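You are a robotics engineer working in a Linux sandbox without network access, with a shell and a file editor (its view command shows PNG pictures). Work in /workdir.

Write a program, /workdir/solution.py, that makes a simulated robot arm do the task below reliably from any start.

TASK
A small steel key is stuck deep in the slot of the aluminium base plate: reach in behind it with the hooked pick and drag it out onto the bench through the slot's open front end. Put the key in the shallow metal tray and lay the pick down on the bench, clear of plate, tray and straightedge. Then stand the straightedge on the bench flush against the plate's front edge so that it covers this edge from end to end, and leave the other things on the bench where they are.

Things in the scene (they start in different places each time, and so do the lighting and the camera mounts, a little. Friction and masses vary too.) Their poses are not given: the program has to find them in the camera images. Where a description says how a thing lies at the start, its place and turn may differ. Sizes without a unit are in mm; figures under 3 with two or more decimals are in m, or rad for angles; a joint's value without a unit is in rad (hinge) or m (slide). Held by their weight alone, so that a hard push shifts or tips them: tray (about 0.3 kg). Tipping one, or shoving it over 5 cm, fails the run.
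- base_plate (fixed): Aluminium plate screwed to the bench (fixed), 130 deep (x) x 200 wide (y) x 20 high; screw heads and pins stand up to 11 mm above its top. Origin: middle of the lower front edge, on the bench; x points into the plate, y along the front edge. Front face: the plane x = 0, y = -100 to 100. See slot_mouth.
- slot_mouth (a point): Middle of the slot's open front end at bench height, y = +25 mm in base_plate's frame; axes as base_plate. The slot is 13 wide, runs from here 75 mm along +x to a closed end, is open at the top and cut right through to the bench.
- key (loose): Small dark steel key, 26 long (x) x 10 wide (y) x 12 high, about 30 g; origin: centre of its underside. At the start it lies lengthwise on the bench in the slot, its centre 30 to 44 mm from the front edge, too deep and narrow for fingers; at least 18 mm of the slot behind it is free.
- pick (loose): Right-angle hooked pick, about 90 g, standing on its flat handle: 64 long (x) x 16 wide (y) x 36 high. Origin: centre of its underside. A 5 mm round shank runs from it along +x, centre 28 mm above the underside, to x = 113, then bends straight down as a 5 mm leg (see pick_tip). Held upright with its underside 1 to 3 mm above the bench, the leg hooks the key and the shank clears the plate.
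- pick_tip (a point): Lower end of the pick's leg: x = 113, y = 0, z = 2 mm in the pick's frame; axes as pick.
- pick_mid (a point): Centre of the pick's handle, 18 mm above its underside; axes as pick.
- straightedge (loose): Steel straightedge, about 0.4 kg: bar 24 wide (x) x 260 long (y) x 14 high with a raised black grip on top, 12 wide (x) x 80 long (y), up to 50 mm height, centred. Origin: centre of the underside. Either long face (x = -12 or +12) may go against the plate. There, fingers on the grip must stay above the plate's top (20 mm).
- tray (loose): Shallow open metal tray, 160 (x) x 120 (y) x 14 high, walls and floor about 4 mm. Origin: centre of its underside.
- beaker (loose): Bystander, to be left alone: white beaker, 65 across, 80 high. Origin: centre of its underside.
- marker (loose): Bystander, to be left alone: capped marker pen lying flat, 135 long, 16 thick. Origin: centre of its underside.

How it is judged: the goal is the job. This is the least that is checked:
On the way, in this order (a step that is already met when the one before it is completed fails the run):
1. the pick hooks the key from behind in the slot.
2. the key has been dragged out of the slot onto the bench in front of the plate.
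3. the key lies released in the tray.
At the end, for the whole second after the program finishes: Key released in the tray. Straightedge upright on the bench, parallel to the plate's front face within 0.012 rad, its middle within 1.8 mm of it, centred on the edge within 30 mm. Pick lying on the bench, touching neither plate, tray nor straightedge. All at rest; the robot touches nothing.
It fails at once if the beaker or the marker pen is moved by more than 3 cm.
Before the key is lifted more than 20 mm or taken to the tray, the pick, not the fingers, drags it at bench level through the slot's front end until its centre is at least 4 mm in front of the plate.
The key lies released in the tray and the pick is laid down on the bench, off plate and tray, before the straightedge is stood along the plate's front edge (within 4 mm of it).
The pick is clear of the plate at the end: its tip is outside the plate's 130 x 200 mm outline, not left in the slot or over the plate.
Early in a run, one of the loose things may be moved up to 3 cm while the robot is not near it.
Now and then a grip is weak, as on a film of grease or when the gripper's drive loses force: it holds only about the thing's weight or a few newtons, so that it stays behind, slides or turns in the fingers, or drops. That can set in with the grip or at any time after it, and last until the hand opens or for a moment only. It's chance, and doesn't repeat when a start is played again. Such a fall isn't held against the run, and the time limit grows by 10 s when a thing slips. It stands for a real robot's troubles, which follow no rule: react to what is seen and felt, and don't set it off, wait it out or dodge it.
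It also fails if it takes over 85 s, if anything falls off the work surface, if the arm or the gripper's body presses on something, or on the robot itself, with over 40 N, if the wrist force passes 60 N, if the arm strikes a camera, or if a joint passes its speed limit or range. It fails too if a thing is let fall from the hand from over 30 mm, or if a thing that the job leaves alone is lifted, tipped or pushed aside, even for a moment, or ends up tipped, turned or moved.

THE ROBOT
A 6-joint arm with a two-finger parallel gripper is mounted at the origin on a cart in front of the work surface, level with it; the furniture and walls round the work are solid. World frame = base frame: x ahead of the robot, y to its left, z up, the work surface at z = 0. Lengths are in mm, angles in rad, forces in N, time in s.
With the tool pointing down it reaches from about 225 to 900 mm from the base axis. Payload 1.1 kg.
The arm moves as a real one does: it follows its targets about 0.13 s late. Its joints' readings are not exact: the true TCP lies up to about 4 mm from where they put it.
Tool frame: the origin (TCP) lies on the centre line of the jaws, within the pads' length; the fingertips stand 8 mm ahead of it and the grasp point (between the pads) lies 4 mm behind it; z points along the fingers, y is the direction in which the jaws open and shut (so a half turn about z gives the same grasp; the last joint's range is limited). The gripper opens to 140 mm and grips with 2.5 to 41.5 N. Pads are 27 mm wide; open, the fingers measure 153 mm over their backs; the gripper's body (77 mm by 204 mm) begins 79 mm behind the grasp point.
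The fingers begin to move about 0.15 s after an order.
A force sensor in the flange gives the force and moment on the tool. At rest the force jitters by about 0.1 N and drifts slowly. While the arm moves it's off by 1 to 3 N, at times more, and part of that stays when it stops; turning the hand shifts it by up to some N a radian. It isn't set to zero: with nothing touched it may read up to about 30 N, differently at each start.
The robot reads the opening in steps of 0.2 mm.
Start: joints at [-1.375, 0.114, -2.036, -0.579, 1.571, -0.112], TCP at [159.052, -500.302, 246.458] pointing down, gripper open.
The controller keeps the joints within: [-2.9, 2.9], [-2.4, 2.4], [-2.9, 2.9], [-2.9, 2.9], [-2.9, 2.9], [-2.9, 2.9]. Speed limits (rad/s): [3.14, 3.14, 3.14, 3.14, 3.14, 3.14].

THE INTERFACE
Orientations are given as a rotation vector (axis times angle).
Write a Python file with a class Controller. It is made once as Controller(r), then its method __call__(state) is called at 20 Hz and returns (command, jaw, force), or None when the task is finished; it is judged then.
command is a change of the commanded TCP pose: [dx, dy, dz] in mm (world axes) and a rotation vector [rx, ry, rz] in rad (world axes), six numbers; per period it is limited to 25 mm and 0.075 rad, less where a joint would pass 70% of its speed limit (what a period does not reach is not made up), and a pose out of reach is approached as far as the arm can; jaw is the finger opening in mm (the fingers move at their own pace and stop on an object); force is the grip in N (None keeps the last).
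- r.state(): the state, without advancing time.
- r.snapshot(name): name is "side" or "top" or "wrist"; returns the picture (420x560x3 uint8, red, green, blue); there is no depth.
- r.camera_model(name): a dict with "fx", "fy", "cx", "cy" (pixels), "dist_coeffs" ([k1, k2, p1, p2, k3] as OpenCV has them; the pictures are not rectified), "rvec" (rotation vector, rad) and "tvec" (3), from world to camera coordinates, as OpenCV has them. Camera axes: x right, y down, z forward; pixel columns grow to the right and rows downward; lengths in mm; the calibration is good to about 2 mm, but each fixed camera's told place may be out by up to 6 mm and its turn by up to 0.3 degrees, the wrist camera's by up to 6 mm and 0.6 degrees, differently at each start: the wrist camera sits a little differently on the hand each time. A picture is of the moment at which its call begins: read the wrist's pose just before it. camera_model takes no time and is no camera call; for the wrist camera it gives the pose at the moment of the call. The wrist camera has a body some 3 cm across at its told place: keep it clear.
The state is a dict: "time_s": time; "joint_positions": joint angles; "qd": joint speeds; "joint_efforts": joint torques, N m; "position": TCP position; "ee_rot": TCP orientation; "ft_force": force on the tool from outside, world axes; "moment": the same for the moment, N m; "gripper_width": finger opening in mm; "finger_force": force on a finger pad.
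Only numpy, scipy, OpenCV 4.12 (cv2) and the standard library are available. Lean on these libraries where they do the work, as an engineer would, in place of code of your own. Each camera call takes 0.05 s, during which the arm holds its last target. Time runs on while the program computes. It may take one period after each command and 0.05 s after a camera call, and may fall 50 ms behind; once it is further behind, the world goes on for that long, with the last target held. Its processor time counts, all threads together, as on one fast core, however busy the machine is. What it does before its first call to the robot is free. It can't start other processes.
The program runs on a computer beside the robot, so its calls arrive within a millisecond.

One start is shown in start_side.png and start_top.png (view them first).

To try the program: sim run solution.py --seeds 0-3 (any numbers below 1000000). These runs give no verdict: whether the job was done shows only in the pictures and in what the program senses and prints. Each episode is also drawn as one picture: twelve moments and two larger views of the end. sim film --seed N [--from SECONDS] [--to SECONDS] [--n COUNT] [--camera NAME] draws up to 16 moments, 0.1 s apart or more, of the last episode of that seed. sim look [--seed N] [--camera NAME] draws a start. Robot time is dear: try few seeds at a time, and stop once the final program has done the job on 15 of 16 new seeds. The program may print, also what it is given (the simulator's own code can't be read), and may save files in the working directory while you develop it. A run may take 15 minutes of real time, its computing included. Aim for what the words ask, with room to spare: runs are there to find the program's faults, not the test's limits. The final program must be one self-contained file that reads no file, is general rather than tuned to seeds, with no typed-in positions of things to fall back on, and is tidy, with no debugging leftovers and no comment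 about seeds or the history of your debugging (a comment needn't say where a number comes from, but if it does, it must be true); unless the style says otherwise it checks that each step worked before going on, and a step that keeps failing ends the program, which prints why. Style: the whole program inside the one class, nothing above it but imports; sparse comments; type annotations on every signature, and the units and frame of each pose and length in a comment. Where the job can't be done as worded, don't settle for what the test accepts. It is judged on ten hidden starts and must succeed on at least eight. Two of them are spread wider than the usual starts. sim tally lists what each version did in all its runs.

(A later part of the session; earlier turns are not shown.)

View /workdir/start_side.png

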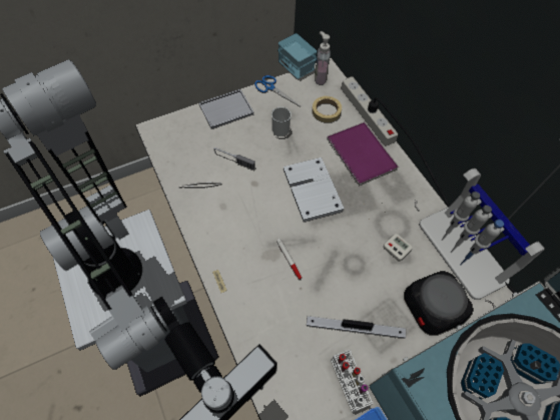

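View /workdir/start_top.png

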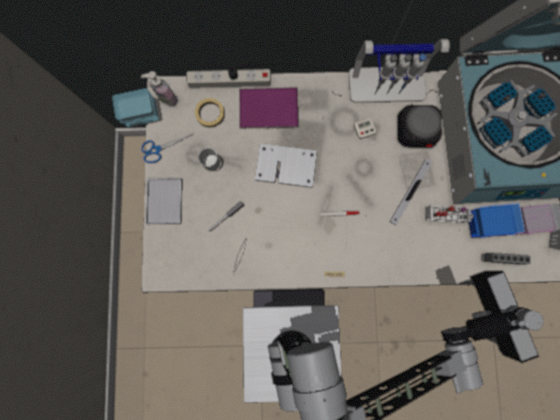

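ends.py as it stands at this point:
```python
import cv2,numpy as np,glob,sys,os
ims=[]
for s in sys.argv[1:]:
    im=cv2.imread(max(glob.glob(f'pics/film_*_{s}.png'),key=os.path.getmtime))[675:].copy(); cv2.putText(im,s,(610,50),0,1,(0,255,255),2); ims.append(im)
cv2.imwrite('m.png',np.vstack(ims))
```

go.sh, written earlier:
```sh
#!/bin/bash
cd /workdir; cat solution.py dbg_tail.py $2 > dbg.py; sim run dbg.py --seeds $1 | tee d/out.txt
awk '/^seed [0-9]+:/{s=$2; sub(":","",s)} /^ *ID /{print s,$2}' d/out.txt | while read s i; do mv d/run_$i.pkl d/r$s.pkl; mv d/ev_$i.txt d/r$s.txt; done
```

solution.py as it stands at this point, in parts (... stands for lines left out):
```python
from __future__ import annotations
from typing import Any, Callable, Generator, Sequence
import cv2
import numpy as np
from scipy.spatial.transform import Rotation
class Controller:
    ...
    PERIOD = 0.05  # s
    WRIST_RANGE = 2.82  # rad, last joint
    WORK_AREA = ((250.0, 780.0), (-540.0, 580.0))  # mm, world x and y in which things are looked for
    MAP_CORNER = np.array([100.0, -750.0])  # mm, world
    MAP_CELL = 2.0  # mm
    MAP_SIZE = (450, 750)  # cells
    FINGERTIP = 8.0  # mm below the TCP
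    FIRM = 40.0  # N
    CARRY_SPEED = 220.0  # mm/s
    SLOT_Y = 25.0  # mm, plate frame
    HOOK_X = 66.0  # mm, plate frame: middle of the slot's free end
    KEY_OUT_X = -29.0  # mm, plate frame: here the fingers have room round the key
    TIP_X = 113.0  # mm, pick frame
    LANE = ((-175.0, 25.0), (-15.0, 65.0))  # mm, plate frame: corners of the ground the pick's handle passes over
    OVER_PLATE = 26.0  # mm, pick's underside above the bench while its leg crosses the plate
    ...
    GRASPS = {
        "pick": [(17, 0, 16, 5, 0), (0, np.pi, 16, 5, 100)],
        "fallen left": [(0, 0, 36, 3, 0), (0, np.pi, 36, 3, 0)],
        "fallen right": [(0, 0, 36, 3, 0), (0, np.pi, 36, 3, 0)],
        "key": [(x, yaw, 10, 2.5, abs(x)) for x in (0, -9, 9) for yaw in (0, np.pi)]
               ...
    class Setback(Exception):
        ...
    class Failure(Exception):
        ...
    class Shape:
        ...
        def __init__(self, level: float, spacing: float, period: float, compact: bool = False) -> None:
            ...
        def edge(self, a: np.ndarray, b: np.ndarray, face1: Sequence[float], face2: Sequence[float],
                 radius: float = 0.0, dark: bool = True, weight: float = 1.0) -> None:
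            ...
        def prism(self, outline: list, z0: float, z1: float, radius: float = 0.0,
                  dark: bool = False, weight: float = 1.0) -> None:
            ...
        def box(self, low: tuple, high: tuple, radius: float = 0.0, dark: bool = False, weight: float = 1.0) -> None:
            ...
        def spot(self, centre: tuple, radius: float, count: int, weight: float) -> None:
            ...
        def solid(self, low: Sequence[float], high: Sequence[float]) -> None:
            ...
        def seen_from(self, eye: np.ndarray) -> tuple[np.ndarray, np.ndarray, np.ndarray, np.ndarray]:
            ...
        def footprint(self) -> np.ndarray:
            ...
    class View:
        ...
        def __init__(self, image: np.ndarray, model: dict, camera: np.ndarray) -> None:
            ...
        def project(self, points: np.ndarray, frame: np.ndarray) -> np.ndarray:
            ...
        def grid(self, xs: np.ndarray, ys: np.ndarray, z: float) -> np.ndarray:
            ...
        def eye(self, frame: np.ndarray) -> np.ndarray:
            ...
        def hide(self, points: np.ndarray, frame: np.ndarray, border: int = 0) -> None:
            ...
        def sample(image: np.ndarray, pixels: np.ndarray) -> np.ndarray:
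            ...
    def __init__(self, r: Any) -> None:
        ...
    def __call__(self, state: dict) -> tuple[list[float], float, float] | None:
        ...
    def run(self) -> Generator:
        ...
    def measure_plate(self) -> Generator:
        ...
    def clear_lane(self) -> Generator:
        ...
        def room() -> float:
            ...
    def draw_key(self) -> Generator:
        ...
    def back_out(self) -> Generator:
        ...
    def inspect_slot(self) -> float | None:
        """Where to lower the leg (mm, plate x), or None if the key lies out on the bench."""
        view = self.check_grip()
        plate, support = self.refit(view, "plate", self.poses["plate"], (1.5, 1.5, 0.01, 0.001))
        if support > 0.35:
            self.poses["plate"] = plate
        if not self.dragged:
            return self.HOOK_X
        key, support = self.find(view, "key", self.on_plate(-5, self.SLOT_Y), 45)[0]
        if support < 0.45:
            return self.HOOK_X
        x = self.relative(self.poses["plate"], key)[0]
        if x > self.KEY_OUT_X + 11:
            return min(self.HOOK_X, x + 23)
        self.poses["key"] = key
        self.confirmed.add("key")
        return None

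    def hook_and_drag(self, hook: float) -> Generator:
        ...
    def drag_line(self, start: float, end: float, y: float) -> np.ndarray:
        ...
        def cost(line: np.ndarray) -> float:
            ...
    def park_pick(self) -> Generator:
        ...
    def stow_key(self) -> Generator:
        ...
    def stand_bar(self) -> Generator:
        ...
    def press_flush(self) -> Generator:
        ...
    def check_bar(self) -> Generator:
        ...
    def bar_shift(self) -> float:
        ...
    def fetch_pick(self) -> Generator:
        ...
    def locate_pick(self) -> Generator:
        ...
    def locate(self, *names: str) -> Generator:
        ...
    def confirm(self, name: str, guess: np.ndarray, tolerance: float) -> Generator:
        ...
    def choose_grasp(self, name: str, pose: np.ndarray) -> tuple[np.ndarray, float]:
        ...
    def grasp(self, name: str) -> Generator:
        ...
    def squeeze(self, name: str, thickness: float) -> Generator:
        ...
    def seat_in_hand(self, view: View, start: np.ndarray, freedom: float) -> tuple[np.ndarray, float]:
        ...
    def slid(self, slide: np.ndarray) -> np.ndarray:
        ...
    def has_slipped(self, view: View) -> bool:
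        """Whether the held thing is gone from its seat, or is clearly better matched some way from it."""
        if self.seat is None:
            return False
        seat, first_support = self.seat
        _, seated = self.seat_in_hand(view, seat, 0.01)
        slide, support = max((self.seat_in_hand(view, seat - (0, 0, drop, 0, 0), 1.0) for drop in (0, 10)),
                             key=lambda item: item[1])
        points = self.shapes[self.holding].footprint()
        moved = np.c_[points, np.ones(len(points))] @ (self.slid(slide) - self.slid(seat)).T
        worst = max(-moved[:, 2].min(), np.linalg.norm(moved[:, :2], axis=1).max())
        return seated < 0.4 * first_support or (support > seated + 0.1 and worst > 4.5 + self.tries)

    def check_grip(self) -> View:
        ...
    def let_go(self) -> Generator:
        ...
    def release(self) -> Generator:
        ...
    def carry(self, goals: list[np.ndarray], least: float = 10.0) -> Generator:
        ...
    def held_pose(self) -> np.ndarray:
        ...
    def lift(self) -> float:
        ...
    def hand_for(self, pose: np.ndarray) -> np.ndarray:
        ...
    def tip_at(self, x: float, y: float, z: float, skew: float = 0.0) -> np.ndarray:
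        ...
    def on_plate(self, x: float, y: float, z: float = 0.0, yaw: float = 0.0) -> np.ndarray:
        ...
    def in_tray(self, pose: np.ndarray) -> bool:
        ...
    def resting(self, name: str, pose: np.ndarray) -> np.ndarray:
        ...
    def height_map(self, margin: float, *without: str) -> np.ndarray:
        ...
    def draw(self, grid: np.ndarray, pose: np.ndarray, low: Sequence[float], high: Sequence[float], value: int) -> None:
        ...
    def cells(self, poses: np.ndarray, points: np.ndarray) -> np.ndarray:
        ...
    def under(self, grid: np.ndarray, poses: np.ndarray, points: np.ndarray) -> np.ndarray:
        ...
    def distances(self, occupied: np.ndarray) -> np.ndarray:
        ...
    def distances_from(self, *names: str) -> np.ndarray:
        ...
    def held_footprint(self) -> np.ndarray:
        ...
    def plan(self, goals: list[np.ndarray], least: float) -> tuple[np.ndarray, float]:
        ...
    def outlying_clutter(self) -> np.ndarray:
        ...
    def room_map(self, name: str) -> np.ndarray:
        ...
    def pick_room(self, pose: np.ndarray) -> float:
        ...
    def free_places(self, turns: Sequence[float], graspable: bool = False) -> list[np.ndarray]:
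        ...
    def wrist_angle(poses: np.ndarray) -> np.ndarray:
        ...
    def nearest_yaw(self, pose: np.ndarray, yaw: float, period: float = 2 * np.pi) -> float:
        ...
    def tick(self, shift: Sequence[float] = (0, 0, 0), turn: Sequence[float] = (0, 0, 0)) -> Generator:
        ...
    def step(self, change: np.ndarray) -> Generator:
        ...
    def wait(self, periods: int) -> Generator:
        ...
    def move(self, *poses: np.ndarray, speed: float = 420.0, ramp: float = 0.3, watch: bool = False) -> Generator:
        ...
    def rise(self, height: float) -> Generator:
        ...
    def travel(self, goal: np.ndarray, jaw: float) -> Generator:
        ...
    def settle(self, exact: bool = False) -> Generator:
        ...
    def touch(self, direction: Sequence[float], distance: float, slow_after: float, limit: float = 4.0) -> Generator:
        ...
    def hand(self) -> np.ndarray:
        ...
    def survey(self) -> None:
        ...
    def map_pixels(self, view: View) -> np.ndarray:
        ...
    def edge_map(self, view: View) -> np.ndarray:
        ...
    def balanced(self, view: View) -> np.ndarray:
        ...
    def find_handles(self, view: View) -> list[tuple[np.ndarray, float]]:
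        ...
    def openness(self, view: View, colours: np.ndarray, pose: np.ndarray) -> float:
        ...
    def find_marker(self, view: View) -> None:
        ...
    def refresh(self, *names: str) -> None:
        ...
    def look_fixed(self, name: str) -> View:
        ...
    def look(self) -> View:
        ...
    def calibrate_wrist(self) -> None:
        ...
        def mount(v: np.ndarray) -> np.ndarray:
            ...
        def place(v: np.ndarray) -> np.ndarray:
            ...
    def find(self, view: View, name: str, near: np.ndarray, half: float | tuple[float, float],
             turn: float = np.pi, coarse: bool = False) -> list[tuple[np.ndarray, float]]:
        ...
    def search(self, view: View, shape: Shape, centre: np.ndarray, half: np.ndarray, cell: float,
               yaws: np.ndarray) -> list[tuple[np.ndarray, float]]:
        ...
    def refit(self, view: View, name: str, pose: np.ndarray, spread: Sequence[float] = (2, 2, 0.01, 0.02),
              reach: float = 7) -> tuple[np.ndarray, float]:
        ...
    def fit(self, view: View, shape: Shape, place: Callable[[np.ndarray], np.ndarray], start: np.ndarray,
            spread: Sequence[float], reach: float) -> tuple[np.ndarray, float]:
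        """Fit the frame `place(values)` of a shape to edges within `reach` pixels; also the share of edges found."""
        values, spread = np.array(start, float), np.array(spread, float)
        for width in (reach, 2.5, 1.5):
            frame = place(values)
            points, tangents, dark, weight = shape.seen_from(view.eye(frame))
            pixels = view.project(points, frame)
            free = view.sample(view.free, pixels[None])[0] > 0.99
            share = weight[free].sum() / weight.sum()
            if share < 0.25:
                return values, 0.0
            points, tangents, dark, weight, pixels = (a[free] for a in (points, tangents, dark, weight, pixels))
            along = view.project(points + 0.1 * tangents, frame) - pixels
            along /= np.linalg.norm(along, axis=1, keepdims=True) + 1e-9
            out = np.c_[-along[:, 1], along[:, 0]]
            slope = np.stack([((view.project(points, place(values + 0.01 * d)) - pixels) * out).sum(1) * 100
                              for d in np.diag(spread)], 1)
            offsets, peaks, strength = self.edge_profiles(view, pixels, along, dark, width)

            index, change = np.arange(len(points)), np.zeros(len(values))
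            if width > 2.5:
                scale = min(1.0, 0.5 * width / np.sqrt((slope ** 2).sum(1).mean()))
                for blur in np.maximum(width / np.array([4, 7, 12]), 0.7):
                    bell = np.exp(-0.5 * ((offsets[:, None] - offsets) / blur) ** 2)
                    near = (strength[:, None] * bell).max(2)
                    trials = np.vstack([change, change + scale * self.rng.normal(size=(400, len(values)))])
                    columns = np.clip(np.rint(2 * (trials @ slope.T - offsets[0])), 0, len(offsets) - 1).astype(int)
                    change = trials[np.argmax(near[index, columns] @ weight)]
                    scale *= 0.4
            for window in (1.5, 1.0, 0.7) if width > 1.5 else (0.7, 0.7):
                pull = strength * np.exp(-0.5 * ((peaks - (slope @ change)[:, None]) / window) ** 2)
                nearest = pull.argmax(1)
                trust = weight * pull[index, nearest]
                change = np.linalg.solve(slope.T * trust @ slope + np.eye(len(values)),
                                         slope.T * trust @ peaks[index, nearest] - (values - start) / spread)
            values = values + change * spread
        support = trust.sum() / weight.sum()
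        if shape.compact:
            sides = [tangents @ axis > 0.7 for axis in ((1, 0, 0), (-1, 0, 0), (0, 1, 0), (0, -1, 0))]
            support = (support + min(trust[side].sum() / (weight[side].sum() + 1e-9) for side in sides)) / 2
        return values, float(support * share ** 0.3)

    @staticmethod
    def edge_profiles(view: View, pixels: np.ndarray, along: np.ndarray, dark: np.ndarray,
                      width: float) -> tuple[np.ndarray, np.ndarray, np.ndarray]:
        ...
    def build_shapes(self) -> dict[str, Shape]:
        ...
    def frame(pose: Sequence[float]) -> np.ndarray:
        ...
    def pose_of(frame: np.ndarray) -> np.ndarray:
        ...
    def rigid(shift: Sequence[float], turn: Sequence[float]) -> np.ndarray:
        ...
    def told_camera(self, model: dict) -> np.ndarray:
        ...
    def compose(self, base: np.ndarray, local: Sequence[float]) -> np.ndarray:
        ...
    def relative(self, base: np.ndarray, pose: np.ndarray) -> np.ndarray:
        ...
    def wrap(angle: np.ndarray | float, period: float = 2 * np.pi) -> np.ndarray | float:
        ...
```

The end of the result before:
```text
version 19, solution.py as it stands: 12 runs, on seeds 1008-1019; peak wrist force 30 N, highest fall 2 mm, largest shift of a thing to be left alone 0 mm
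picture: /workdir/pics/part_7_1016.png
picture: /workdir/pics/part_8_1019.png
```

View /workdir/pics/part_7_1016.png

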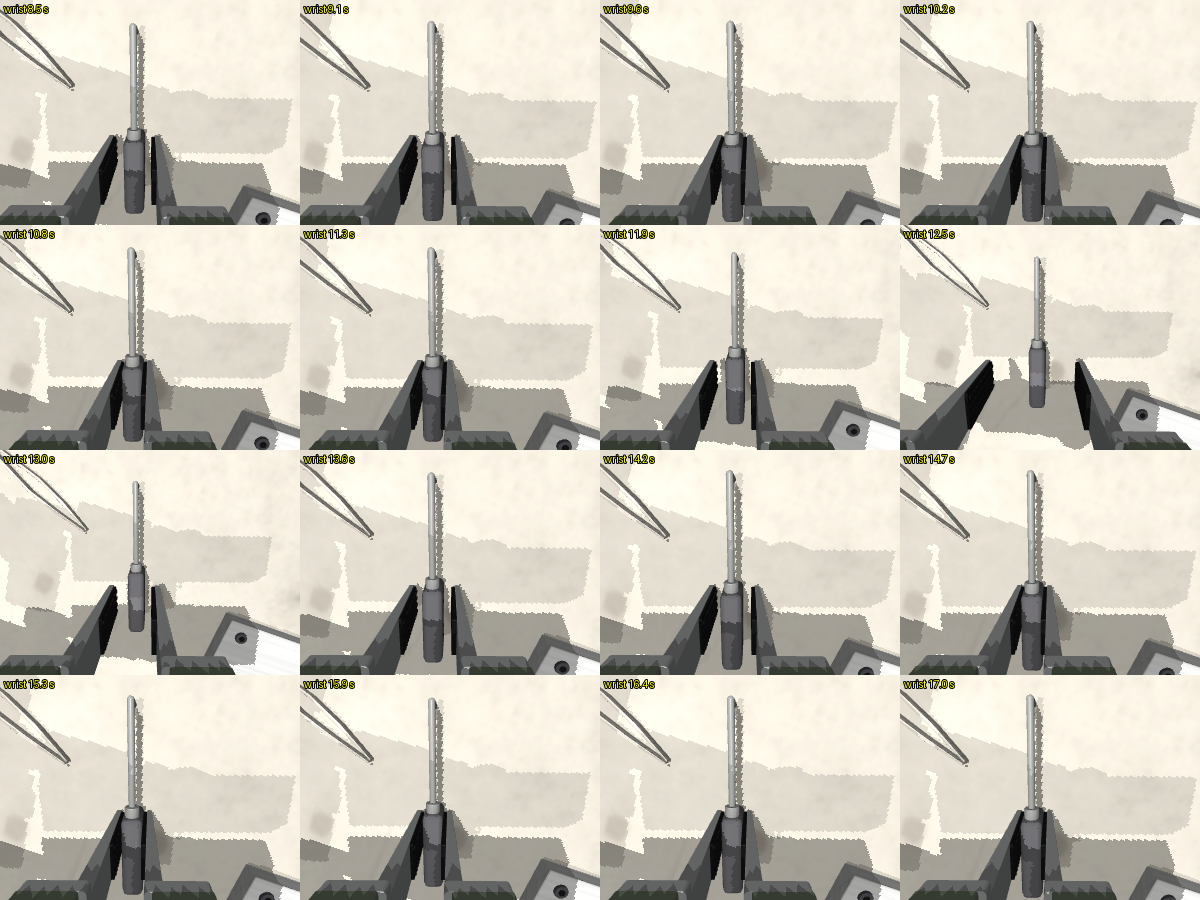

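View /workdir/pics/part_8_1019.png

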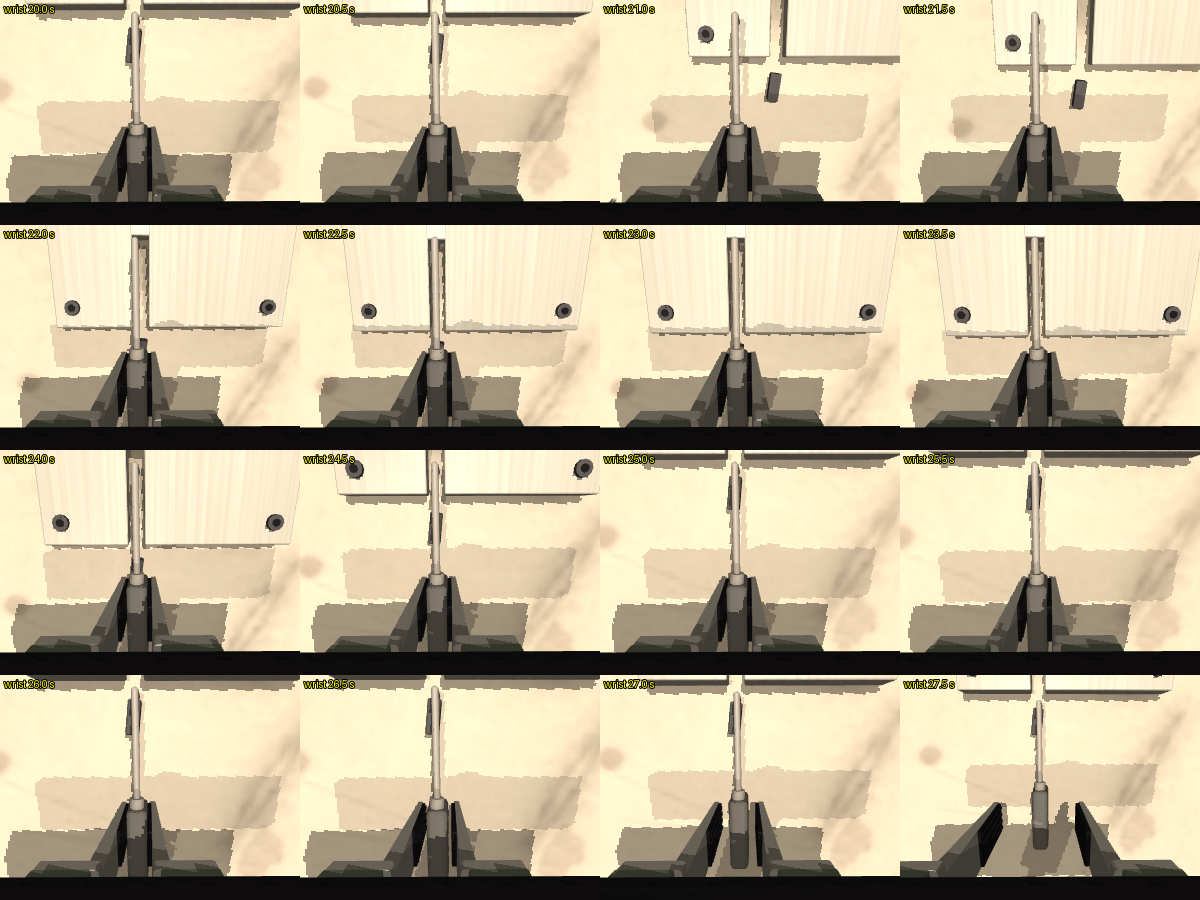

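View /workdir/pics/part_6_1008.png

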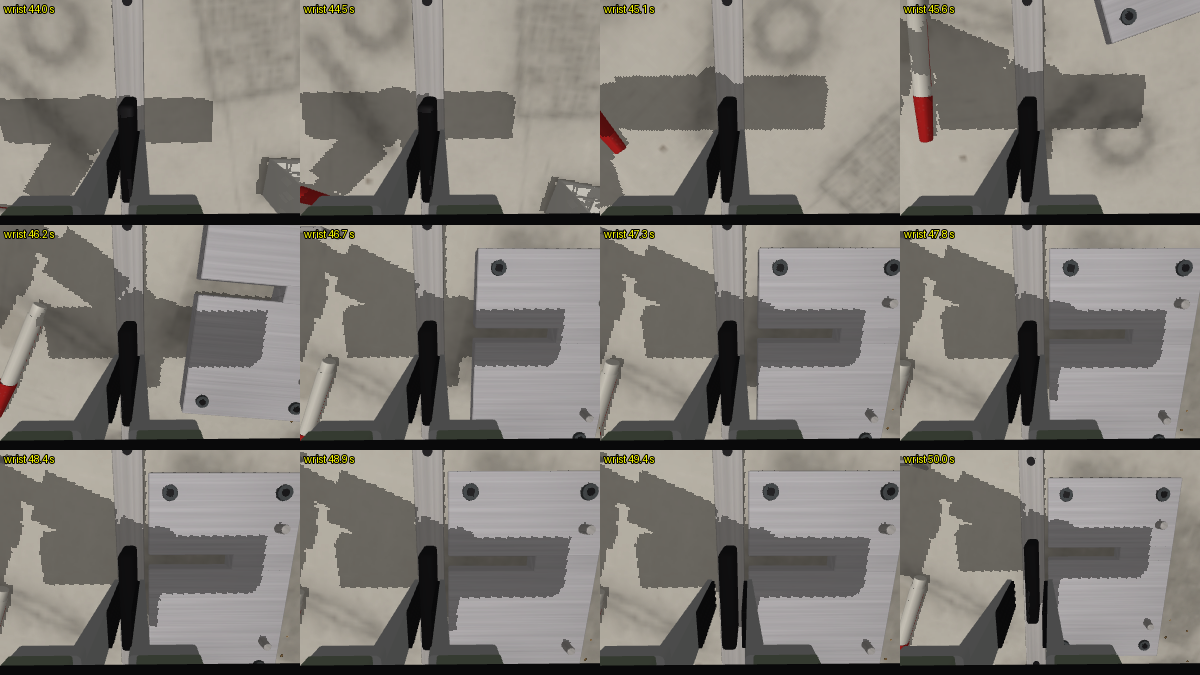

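```bash
cd /workdir && grep -H "find .* key" d/r*.txt | awk '{print $1,$2,$(NF-2),$NF}' | awk '{a[$1]=a[$1]"  "$2":"$3"/"$4} END{for(k in a)print k,a[k]}'; echo; grep -h "seat" d/r{88,6,93,1003,56}.txt | awk '{print $(NF-4),$(NF-2),$NF}' | python3 -c "
import sys,numpy as np
a=np.loadtxt(sys.stdin); print(len(a),np.percentile(a[:,1]/np.maximum(a[:,0],1e-3),[0,2,10,50]),np.percentile(a[:,2],[50,90,98,100]))"; sim film --seed 1019 --from 21.5 --to 21.6 --n 1 --camera wrist
```

```text
d/r9.txt:   27.0:0.779/0.345  33.4:0.716/0.157  39.3:0.266/0.254  39.3:0.831/0.309  40.4:0.719/0  44.5:0.51/0.158  44.5:0.51/0.306  45.5:0.756/0  53.4:0.635/0.116
d/r0.txt:   18.9:0.778/0.159  25.0:0.872/0.163  34.0:0.918/0.073
d/r93.txt:   21.3:0.864/0.373  27.7:0.761/0.132  37.3:0.819/0.3
d/r6.txt:   22.4:0.896/0.332  28.7:0.844/0.16  38.0:0.89/0.099
d/r88.txt:   21.9:0.685/0.312  28.4:0.805/0.211  38.2:0.838/0.154
d/r77.txt:   19.9:0.751/0.129  26.8:0.899/0.185  36.5:0.88/0.147
d/r68.txt:   28.2:0.346/0.277  35.2:0.776/0.353  41.8:0.905/0.164  51.3:0.829/0.092
d/r56.txt:   20.8:0.727/0.333  27.2:0.806/0.156  37.0:0.68/0.168
d/r12.txt:   22.5:0.735/0.234  28.7:0.917/0.108  38.0:0.918/0.199
d/r1003.txt:   30.8:0.824/0.31  37.3:0.884/0.119  46.8:0.847/0.241
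d/r49.txt:   35.3:0.883/0.306  41.4:0.772/0.192  50.5:0.847/0.13
d/r20.txt:   26.9:0.951/0.286  33.5:0.868/0.292  38.2:0.968/0.337  39.2:0.919/0.305  48.0:0.894/0.28

126 [0.73466258 0.83665644 0.89457736 0.97769823] [0.058  0.0805 0.1005 0.109 ]
picture: /workdir/pics/part_9_1019.png
```

View /workdir/pics/part_9_1019.png

```bash
cd /workdir && ./go.sh 1019; grep "key" d/r1019.txt
```

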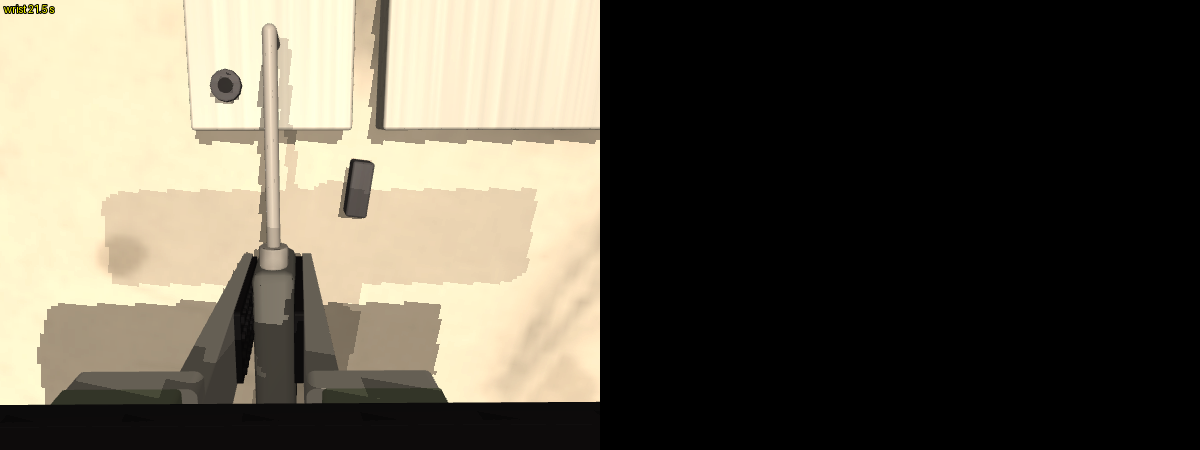

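```text
seed 1019: ran (54.75 s, 3.35 s of it while the program computed)
  peaks (forces smoothed over 0.04 s; joint_speed as a share of its limit): {'wrist_N': 11.06, 'joint_speed': 0.58}
  printed:
    Straightedge: gap 0.74 mm, skew 0.0005 rad, off centre -1.4 mm
    Done at 53.3 s
    ID 1728947
seed 1019 drawn, picture: /workdir/pics/film_45_1019.png
1 run
 21.6 find 20 key [528.276, -6.297, -1.66, -0.023] 0.55 / 0.253
 27.9 fit 26 key [527.45, -5.205, -1.66, -0.015] 0.713
 27.9 find 26 key [527.421, -5.22, -1.66, 0.02] 0.722 / 0.169
 30.4 held key [0.536, -0.003, -10.323, 0.0] 9.65 39.999
 30.4 plan key [527.421, -5.22, 8.84, 0.02] [402.989, 69.657, 3.409, 0.4] [373.559, 321.19, -1.66, 0.111] 26.467
 36.1 touch key True moved 22.335 lift 4.113 z 12.63
 37.4 fit 32 key [380.087, 328.244, 2.34, 0.11] 0.71
 37.4 find 32 key [380.06, 328.347, 2.34, 0.154] 0.628 / 0.132
```

```bash
cd /workdir && cat > t_key.py <<'E'
import sys,pickle,cv2,numpy as np
from solution import Controller as C
np.set_printoptions(precision=2,suppress=True,linewidth=200)
c=C.__new__(C); c.shapes=c.build_shapes(); c.rng=np.random.default_rng(0)
def mkv(s):
    v=C.View(s['im'],dict(fx=s['f'][0],fy=s['f'][1],cx=s['c'][0],cy=s['c'][1],dist_coeffs=[s['k1'],0]),s['cam']); v.free=s['free'].astype(np.float32); return v
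ims=[]
for sd in (1019,88,56,93,6,1003):
    S,L,E=pickle.load(open(f'd/r{sd}.pkl','rb'))
    for s in [s for s in S if any(m[0]=='key' for m in s['marks'])][:2]:
        F=[m[1] for m in s['marks'] if m[0]=='key'][-1]; v=mkv(s)
        r=[c.refit(v,'key',c.pose_of(F)+np.r_[c.rng.normal(size=2),0,c.rng.normal()*.05],(3,3,.01,.04)) for _ in range(6)]
        print(sd,np.array([x[1] for x in r]),np.array([x[0][3] for x in r]))
        p=v.project(c.shapes['key'].seen_from(v.eye(F))[0],F); x,y=(p.mean(0)-(30,40)).astype(int)
        o=cv2.resize(s['im'][y:y+80,x:x+60,::-1],None,fx=5,fy=5,interpolation=cv2.INTER_NEAREST)
        for q in p: cv2.circle(o,tuple(((q-(x,y)+.5)*5).astype(int)),2,(0,0,255),-1)
        ims.append(o)
cv2.imwrite('m.png',np.vstack([np.hstack(ims[0::2]),np.hstack(ims[1::2])]))
E
python3 t_key.py
```

View /workdir/m.png

```text
1019 [0.41 0.49 0.4  0.55 0.41 0.41] [-0.   -0.01 -0.02 -0.01  0.    0.  ]
1019 [0.63 0.7  0.66 0.71 0.73 0.74] [-0.05 -0.01  0.04 -0.01  0.02  0.01]
88 [0.72 0.68 0.68 0.68 0.68 0.71] [0.04 0.05 0.05 0.05 0.05 0.04]
88 [0.88 0.87 0.89 0.88 0.84 0.82] [0.04 0.04 0.05 0.04 0.03 0.02]
56 [0.73 0.72 0.74 0.73 0.73 0.73] [-0.31 -0.3  -0.31 -0.32 -0.31 -0.32]
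56 [0.86 0.85 0.87 0.86 0.81 0.72] [-0.31 -0.31 -0.32 -0.31 -0.29 -0.28]
93 [0.86 0.85 0.84 0.88 0.8  0.88] [-0.16 -0.18 -0.19 -0.17 -0.2  -0.17]
93 [0.91 0.84 0.9  0.88 0.9  0.89] [-0.17 -0.19 -0.17 -0.18 -0.17 -0.15]
6 [0.91 0.9  0.9  0.92 0.89 0.89] [-0.31 -0.3  -0.3  -0.31 -0.31 -0.3 ]
6 [0.83 0.87 0.78 0.87 0.86 0.85] [-0.31 -0.33 -0.3  -0.32 -0.33 -0.34]
1003 [0.8  0.82 0.76 0.78 0.81 0.81] [-0.14 -0.13 -0.12 -0.15 -0.13 -0.13]
1003 [0.88 0.95 0.92 0.94 0.95 0.95] [-0.11 -0.13 -0.14 -0.13 -0.13 -0.13]
```

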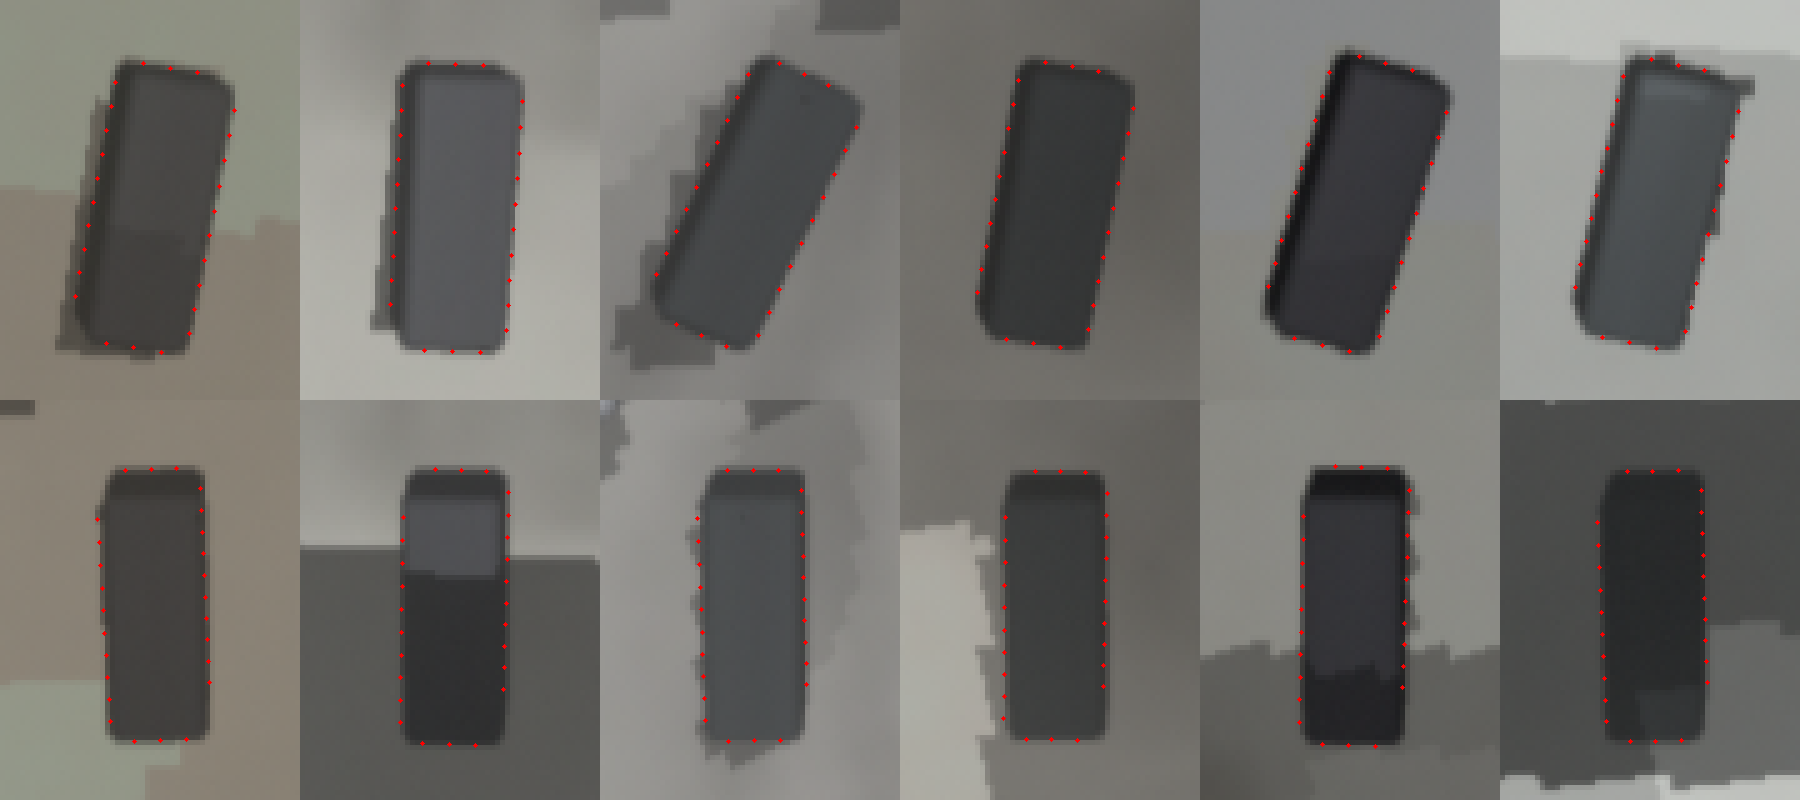

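```bash
cd /workdir && cp solution.py v19.py && python3 - <<'E'
s=open('solution.py').read()
def rep(a,b):
    global s
    assert s.count(a)==1,a
    s=s.replace(a,b)
rep('''        support = trust.sum() / weight.sum()
        if shape.compact:
            sides = [tangents @ axis > 0.7 for axis in ((1, 0, 0), (-1, 0, 0), (0, 1, 0), (0, -1, 0))]
            support = (support + min(trust[side].sum() / (weight[side].sum() + 1e-9) for side in sides)) / 2
''','''        support = trust.sum() / weight.sum()
        if shape.compact:
            # A thin shadow may push a side's edge outwards.
            miss = peaks - (slope @ change)[:, None]
            trust = (strength * np.exp(-0.5 * ((miss - np.clip(miss, 0, 1.5)) / 0.7) ** 2)).max(1)
            sides = [tangents @ axis > 0.7 for axis in ((1, 0, 0), (-1, 0, 0), (0, 1, 0), (0, -1, 0))]
            support = (support + min(trust[side].sum() / (side.sum() + 1e-9) for side in sides)) / 2
''')
rep('''            trust = (strength * np.exp(-0.5 * ((miss - np.clip(miss, 0, 1.5)) / 0.7) ** 2)).max(1)
''','''            trust = (strength * np.exp(-0.5 * ((miss - np.clip(miss, 0, 1.5)) / 0.7) ** 2)).max(1)
''')
open('solution.py','w').write(s)
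E
cat > t_key2.py <<'E'
import sys,pickle,cv2,numpy as np,glob
import solution,v19
np.set_printoptions(precision=2,suppress=True,linewidth=200)
for sd in (1019,88,56,93,6,1003,68,9,20,49,77,12):
    S,L,E=pickle.load(open(f'd/r{sd}.pkl','rb'))
    plate=[m[1] for s in S for m in s['marks'] if m[0]=='plate' and s['k']=='w'][0]; tray=[m[1] for s in S for m in s['marks'] if m[0]=='tray'][-1]
    out=[]
    for s in [s for s in S if any(m[0]=='key' for m in s['marks'])]:
        F=[m[1] for m in s['marks'] if m[0]=='key'][-1]; row=[]
        for M in (v19,solution):
            C=M.Controller;c=C.__new__(C); c.shapes=c.build_shapes(); c.rng=np.random.default_rng(0); c.poses=dict(plate=c.pose_of(plate),tray=c.pose_of(tray)); c.bench=plate[2,3]
            v=C.View(s['im'],dict(fx=s['f'][0],fy=s['f'][1],cx=s['c'][0],cy=s['c'][1],dist_coeffs=[s['k1'],0]),s['cam']); v.free=s['free'].astype(np.float32)
            r=c.find(v,'key',c.pose_of(F),45); far=[x[1] for x in r if np.linalg.norm(x[0][:2]-r[0][0][:2])>12]
            row.append('%.2f/%.2f'%(r[0][1],max(far+[0])))
        out.append('>'.join(row))
    print(sd,'  '.join(out))
E
python3 t_key2.py; for g in 0.1 0.16; do sed "s/seated + 0.1 and/seated + $g and/" solution.py > sx.py; sed 's/from solution/from sx/' t_seat.py > t_seat2.py; echo $g; python3 t_seat2.py 1019 88 56 93 6 1003 | sed 's/.*\(pick\|bar\).*rate/\1/'; done
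```

```text
1019 0.60/0.28>0.85/0.28  0.81/0.18>0.92/0.18  0.72/0.28>0.85/0.29
88 0.70/0.31>0.91/0.31  0.89/0.23>0.94/0.24  0.91/0.18>0.93/0.18
56 0.84/0.37>0.95/0.48  0.89/0.24>0.92/0.24  0.79/0.23>0.93/0.23
93 0.96/0.35>0.98/0.35  0.92/0.27>0.96/0.27  0.91/0.28>0.95/0.28
6 0.95/0.31>0.98/0.31  0.89/0.26>0.92/0.26  0.94/0.13>0.97/0.15
1003 0.89/0.30>0.95/0.31  0.96/0.34>0.97/0.34  0.93/0.24>0.96/0.24
68 0.35/0.28>0.35/0.28  0.86/0.34>0.92/0.34  0.94/0.32>0.97/0.40  0.89/0.25>0.95/0.26
9 0.87/0.34>0.96/0.34  0.84/0.27>0.93/0.27  0.86/0.13>0.94/0.13  0.79/0.12>0.92/0.13  0.47/0.16>0.59/0.16  0.85/0.14>0.94/0.15  0.74/0.22>0.93/0.22
20 0.96/0.27>0.97/0.27  0.92/0.28>0.96/0.28  0.97/0.25>0.98/0.25  0.97/0.29>0.97/0.29  0.96/0.29>0.97/0.29
49 0.92/0.28>0.96/0.33  0.89/0.24>0.95/0.24  0.94/0.21>0.95/0.22
77 0.85/0.25>0.97/0.25  0.97/0.26>0.98/0.27  0.93/0.26>0.97/0.26
12 0.82/0.21>0.96/0.21  0.98/0.26>0.98/0.26  0.98/0.26>0.98/0.26
0.1
pick [0.   1.   1.   1.   1.   1.   0.89 0.   0.06] null min 0.5 max [0.11 1.08 0.04 0.81 3.22 0.1 ] 0.012
bar [0.   0.86 1.   1.   1.   1.   0.71 1.   0.29] null min 0.42 max [0.13 0.32 0.02 3.26 2.84 0.05] 0.01
pick [0.   1.   1.   1.   1.   1.   1.   0.33 0.56] null min 0.54 max [0.1  0.91 0.05 1.2  2.45 0.12] 0.012
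bar [0.  1.  1.  1.  1.  1.  0.5 1.  1. ] null min 0.61 max [0.02 0.05 0.01 1.26 0.71 0.04] 0.011
pick [0.   1.   1.   1.   1.   1.   1.   0.   0.12] null min 0.52 max [0.1  0.84 0.04 0.47 3.13 0.1 ] 0.012
bar [0.   1.   1.   1.   1.   1.   0.29 0.86 1.  ] null min 0.53 max [0.02 0.07 0.01 1.24 0.76 0.02] 0.011
pick [0.   1.   1.   1.   1.   1.   1.   0.   0.18] null min 0.58 max [0.11 0.98 0.04 1.07 4.16 0.1 ] 0.01
bar [0.   0.38 1.   1.   1.   1.   0.75 1.   0.  ] null min 0.5 max [0.04 0.1  0.01 2.22 2.46 0.04] 0.009
pick [0. 1. 1. 1. 1. 1. 1. 0. 1.] null min 0.61 max [0.06 0.83 0.05 1.07 1.8  0.12] 0.011
bar [0.   0.75 1.   1.   1.   1.   0.5  1.   0.  ] null min 0.54 max [0.05 0.22 0.02 1.71 2.09 0.03] 0.011
bar [0.   1.   1.   1.   1.   1.   0.33 0.33 1.  ] null min 0.57 max [0.02 0.11 0.02 0.32 1.68 0.05] 0.011
pick [0.   1.   1.   1.   1.   1.   1.   0.06 0.94] null min 0.53 max [0.08 1.33 0.04 1.89 2.33 0.07] 0.011
bar [0.   1.   1.   1.   1.   1.   0.   0.83 1.  ] null min 0.55 max [0.02 0.16 0.02 0.42 1.62 0.06] 0.011
0.16
pick [0.   1.   1.   1.   1.   1.   0.89 0.   0.06] null min 0.5 max [0.11 1.08 0.04 0.81 3.22 0.1 ] 0.012
bar [0.   0.   0.71 1.   1.   1.   0.29 0.86 0.  ] null min 0.42 max [0.13 0.32 0.02 3.26 2.84 0.05] 0.009
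pick [0.   1.   1.   1.   1.   1.   1.   0.33 0.56] null min 0.54 max [0.1  0.91 0.05 1.2  2.45 0.12] 0.011
bar [0.   1.   1.   1.   1.   1.   0.   0.33 0.83] null min 0.61 max [0.02 0.05 0.01 1.26 0.71 0.04] 0.01
pick [0.   1.   1.   1.   1.   1.   1.   0.   0.12] null min 0.52 max [0.1  0.84 0.04 0.47 3.13 0.1 ] 0.011
bar [0.   1.   1.   1.   1.   1.   0.   0.   0.29] null min 0.53 max [0.02 0.07 0.01 1.24 0.76 0.02] 0.01
pick [0.   1.   1.   1.   1.   1.   1.   0.   0.18] null min 0.58 max [0.11 0.98 0.04 1.07 4.16 0.1 ] 0.011
bar [0. 0. 1. 1. 1. 1. 0. 1. 0.] null min 0.5 max [0.04 0.1  0.01 2.22 2.46 0.04] 0.009
pick [0.   1.   1.   1.   1.   1.   0.94 0.   1.  ] null min 0.61 max [0.06 0.83 0.05 1.07 1.8  0.12] 0.011
bar [0.   0.   0.75 0.88 1.   1.   0.   1.   0.  ] null min 0.54 max [0.05 0.22 0.02 1.71 2.09 0.03] 0.01
bar [0. 1. 1. 1. 1. 1. 0. 0. 0.] null min 0.57 max [0.02 0.11 0.02 0.32 1.68 0.05] 0.011
pick [0.   1.   1.   1.   1.   1.   1.   0.06 0.94] null min 0.53 max [0.08 1.33 0.04 1.89 2.33 0.07] 0.011
bar [0. 1. 1. 1. 1. 1. 0. 0. 0.] null min 0.55 max [0.02 0.16 0.02 0.42 1.62 0.06] 0.011
```

```bash
cd /workdir && sed -i 's/seated + 0.1 and/seated + 0.15 and/' solution.py && python3 - <<'E'
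s=open('/workdir/solution.py').read()
a='''        if support < 0.45:
            return self.HOOK_X'''
assert s.count(a)==1
open('/workdir/solution.py','w').write(s.replace(a,a.replace('0.45','0.55')))
E
diff v19.py solution.py; awk 'length>120{print FNR": "length}' solution.py; sim run solution.py --seeds 1020-1023; python3 ends.py 1020 1021 1022 1023
```

View /workdir/m.png

```text
291c291
<         if support < 0.45:
---
>         if support < 0.55:
552c552
<         return seated < 0.4 * first_support or (support > seated + 0.1 and worst > 4.5 + self.tries)
---
>         return seated < 0.4 * first_support or (support > seated + 0.15 and worst > 4.5 + self.tries)
1105a1106,1108
>             # A thin shadow may push a side's edge outwards.
>             miss = peaks - (slope @ change)[:, None]
>             trust = (strength * np.exp(-0.5 * ((miss - np.clip(miss, 0, 1.5)) / 0.7) ** 2)).max(1)
1107c1110
<             support = (support + min(trust[side].sum() / (weight[side].sum() + 1e-9) for side in sides)) / 2
---
>             support = (support + min(trust[side].sum() / (side.sum() + 1e-9) for side in sides)) / 2
seed 1020: ran (53.2 s, 3.1 s of it while the program computed)
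  peaks (forces smoothed over 0.04 s; joint_speed as a share of its limit): {'wrist_N': 12.4, 'joint_speed': 0.44}
  printed:
    Straightedge: gap 0.90 mm, skew 0.0015 rad, off centre -0.1 mm
    Done at 51.8 s
seed 1021: ran (62.78 s, 3.32 s of it while the program computed)
  peaks (forces smoothed over 0.04 s; joint_speed as a share of its limit): {'wrist_N': 14.73, 'joint_speed': 0.51}
  printed:
    Straightedge: gap 0.70 mm, skew 0.0005 rad, off centre 0.3 mm
    Done at 61.4 s
seed 1022: ran (65.89 s, 3.29 s of it while the program computed)
  peaks (forces smoothed over 0.04 s; joint_speed as a share of its limit): {'wrist_N': 11.41, 'joint_speed': 0.52}
  printed:
    18.1 s, draw_key: the pick has slipped in the fingers
    Straightedge: gap 0.72 mm, skew -0.0004 rad, off centre 0.0 mm
    Done at 64.5 s
seed 1023: ran (56.53 s, 3.43 s of it while the program computed)
  peaks (forces smoothed over 0.04 s; joint_speed as a share of its limit): {'wrist_N': 12.94, 'joint_speed': 0.43}
  printed:
    31.4 s: only 5.3 N on the key
    Straightedge: gap 0.93 mm, skew 0.0004 rad, off centre -1.0 mm
    Done at 55.1 s
seed 1020 drawn, picture: /workdir/pics/film_49_1020.png
seed 1021 drawn, picture: /workdir/pics/film_49_1021.png
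seed 1022 drawn, picture: /workdir/pics/film_49_1022.png
seed 1023 drawn, picture: /workdir/pics/film_49_1023.png
4 run
```

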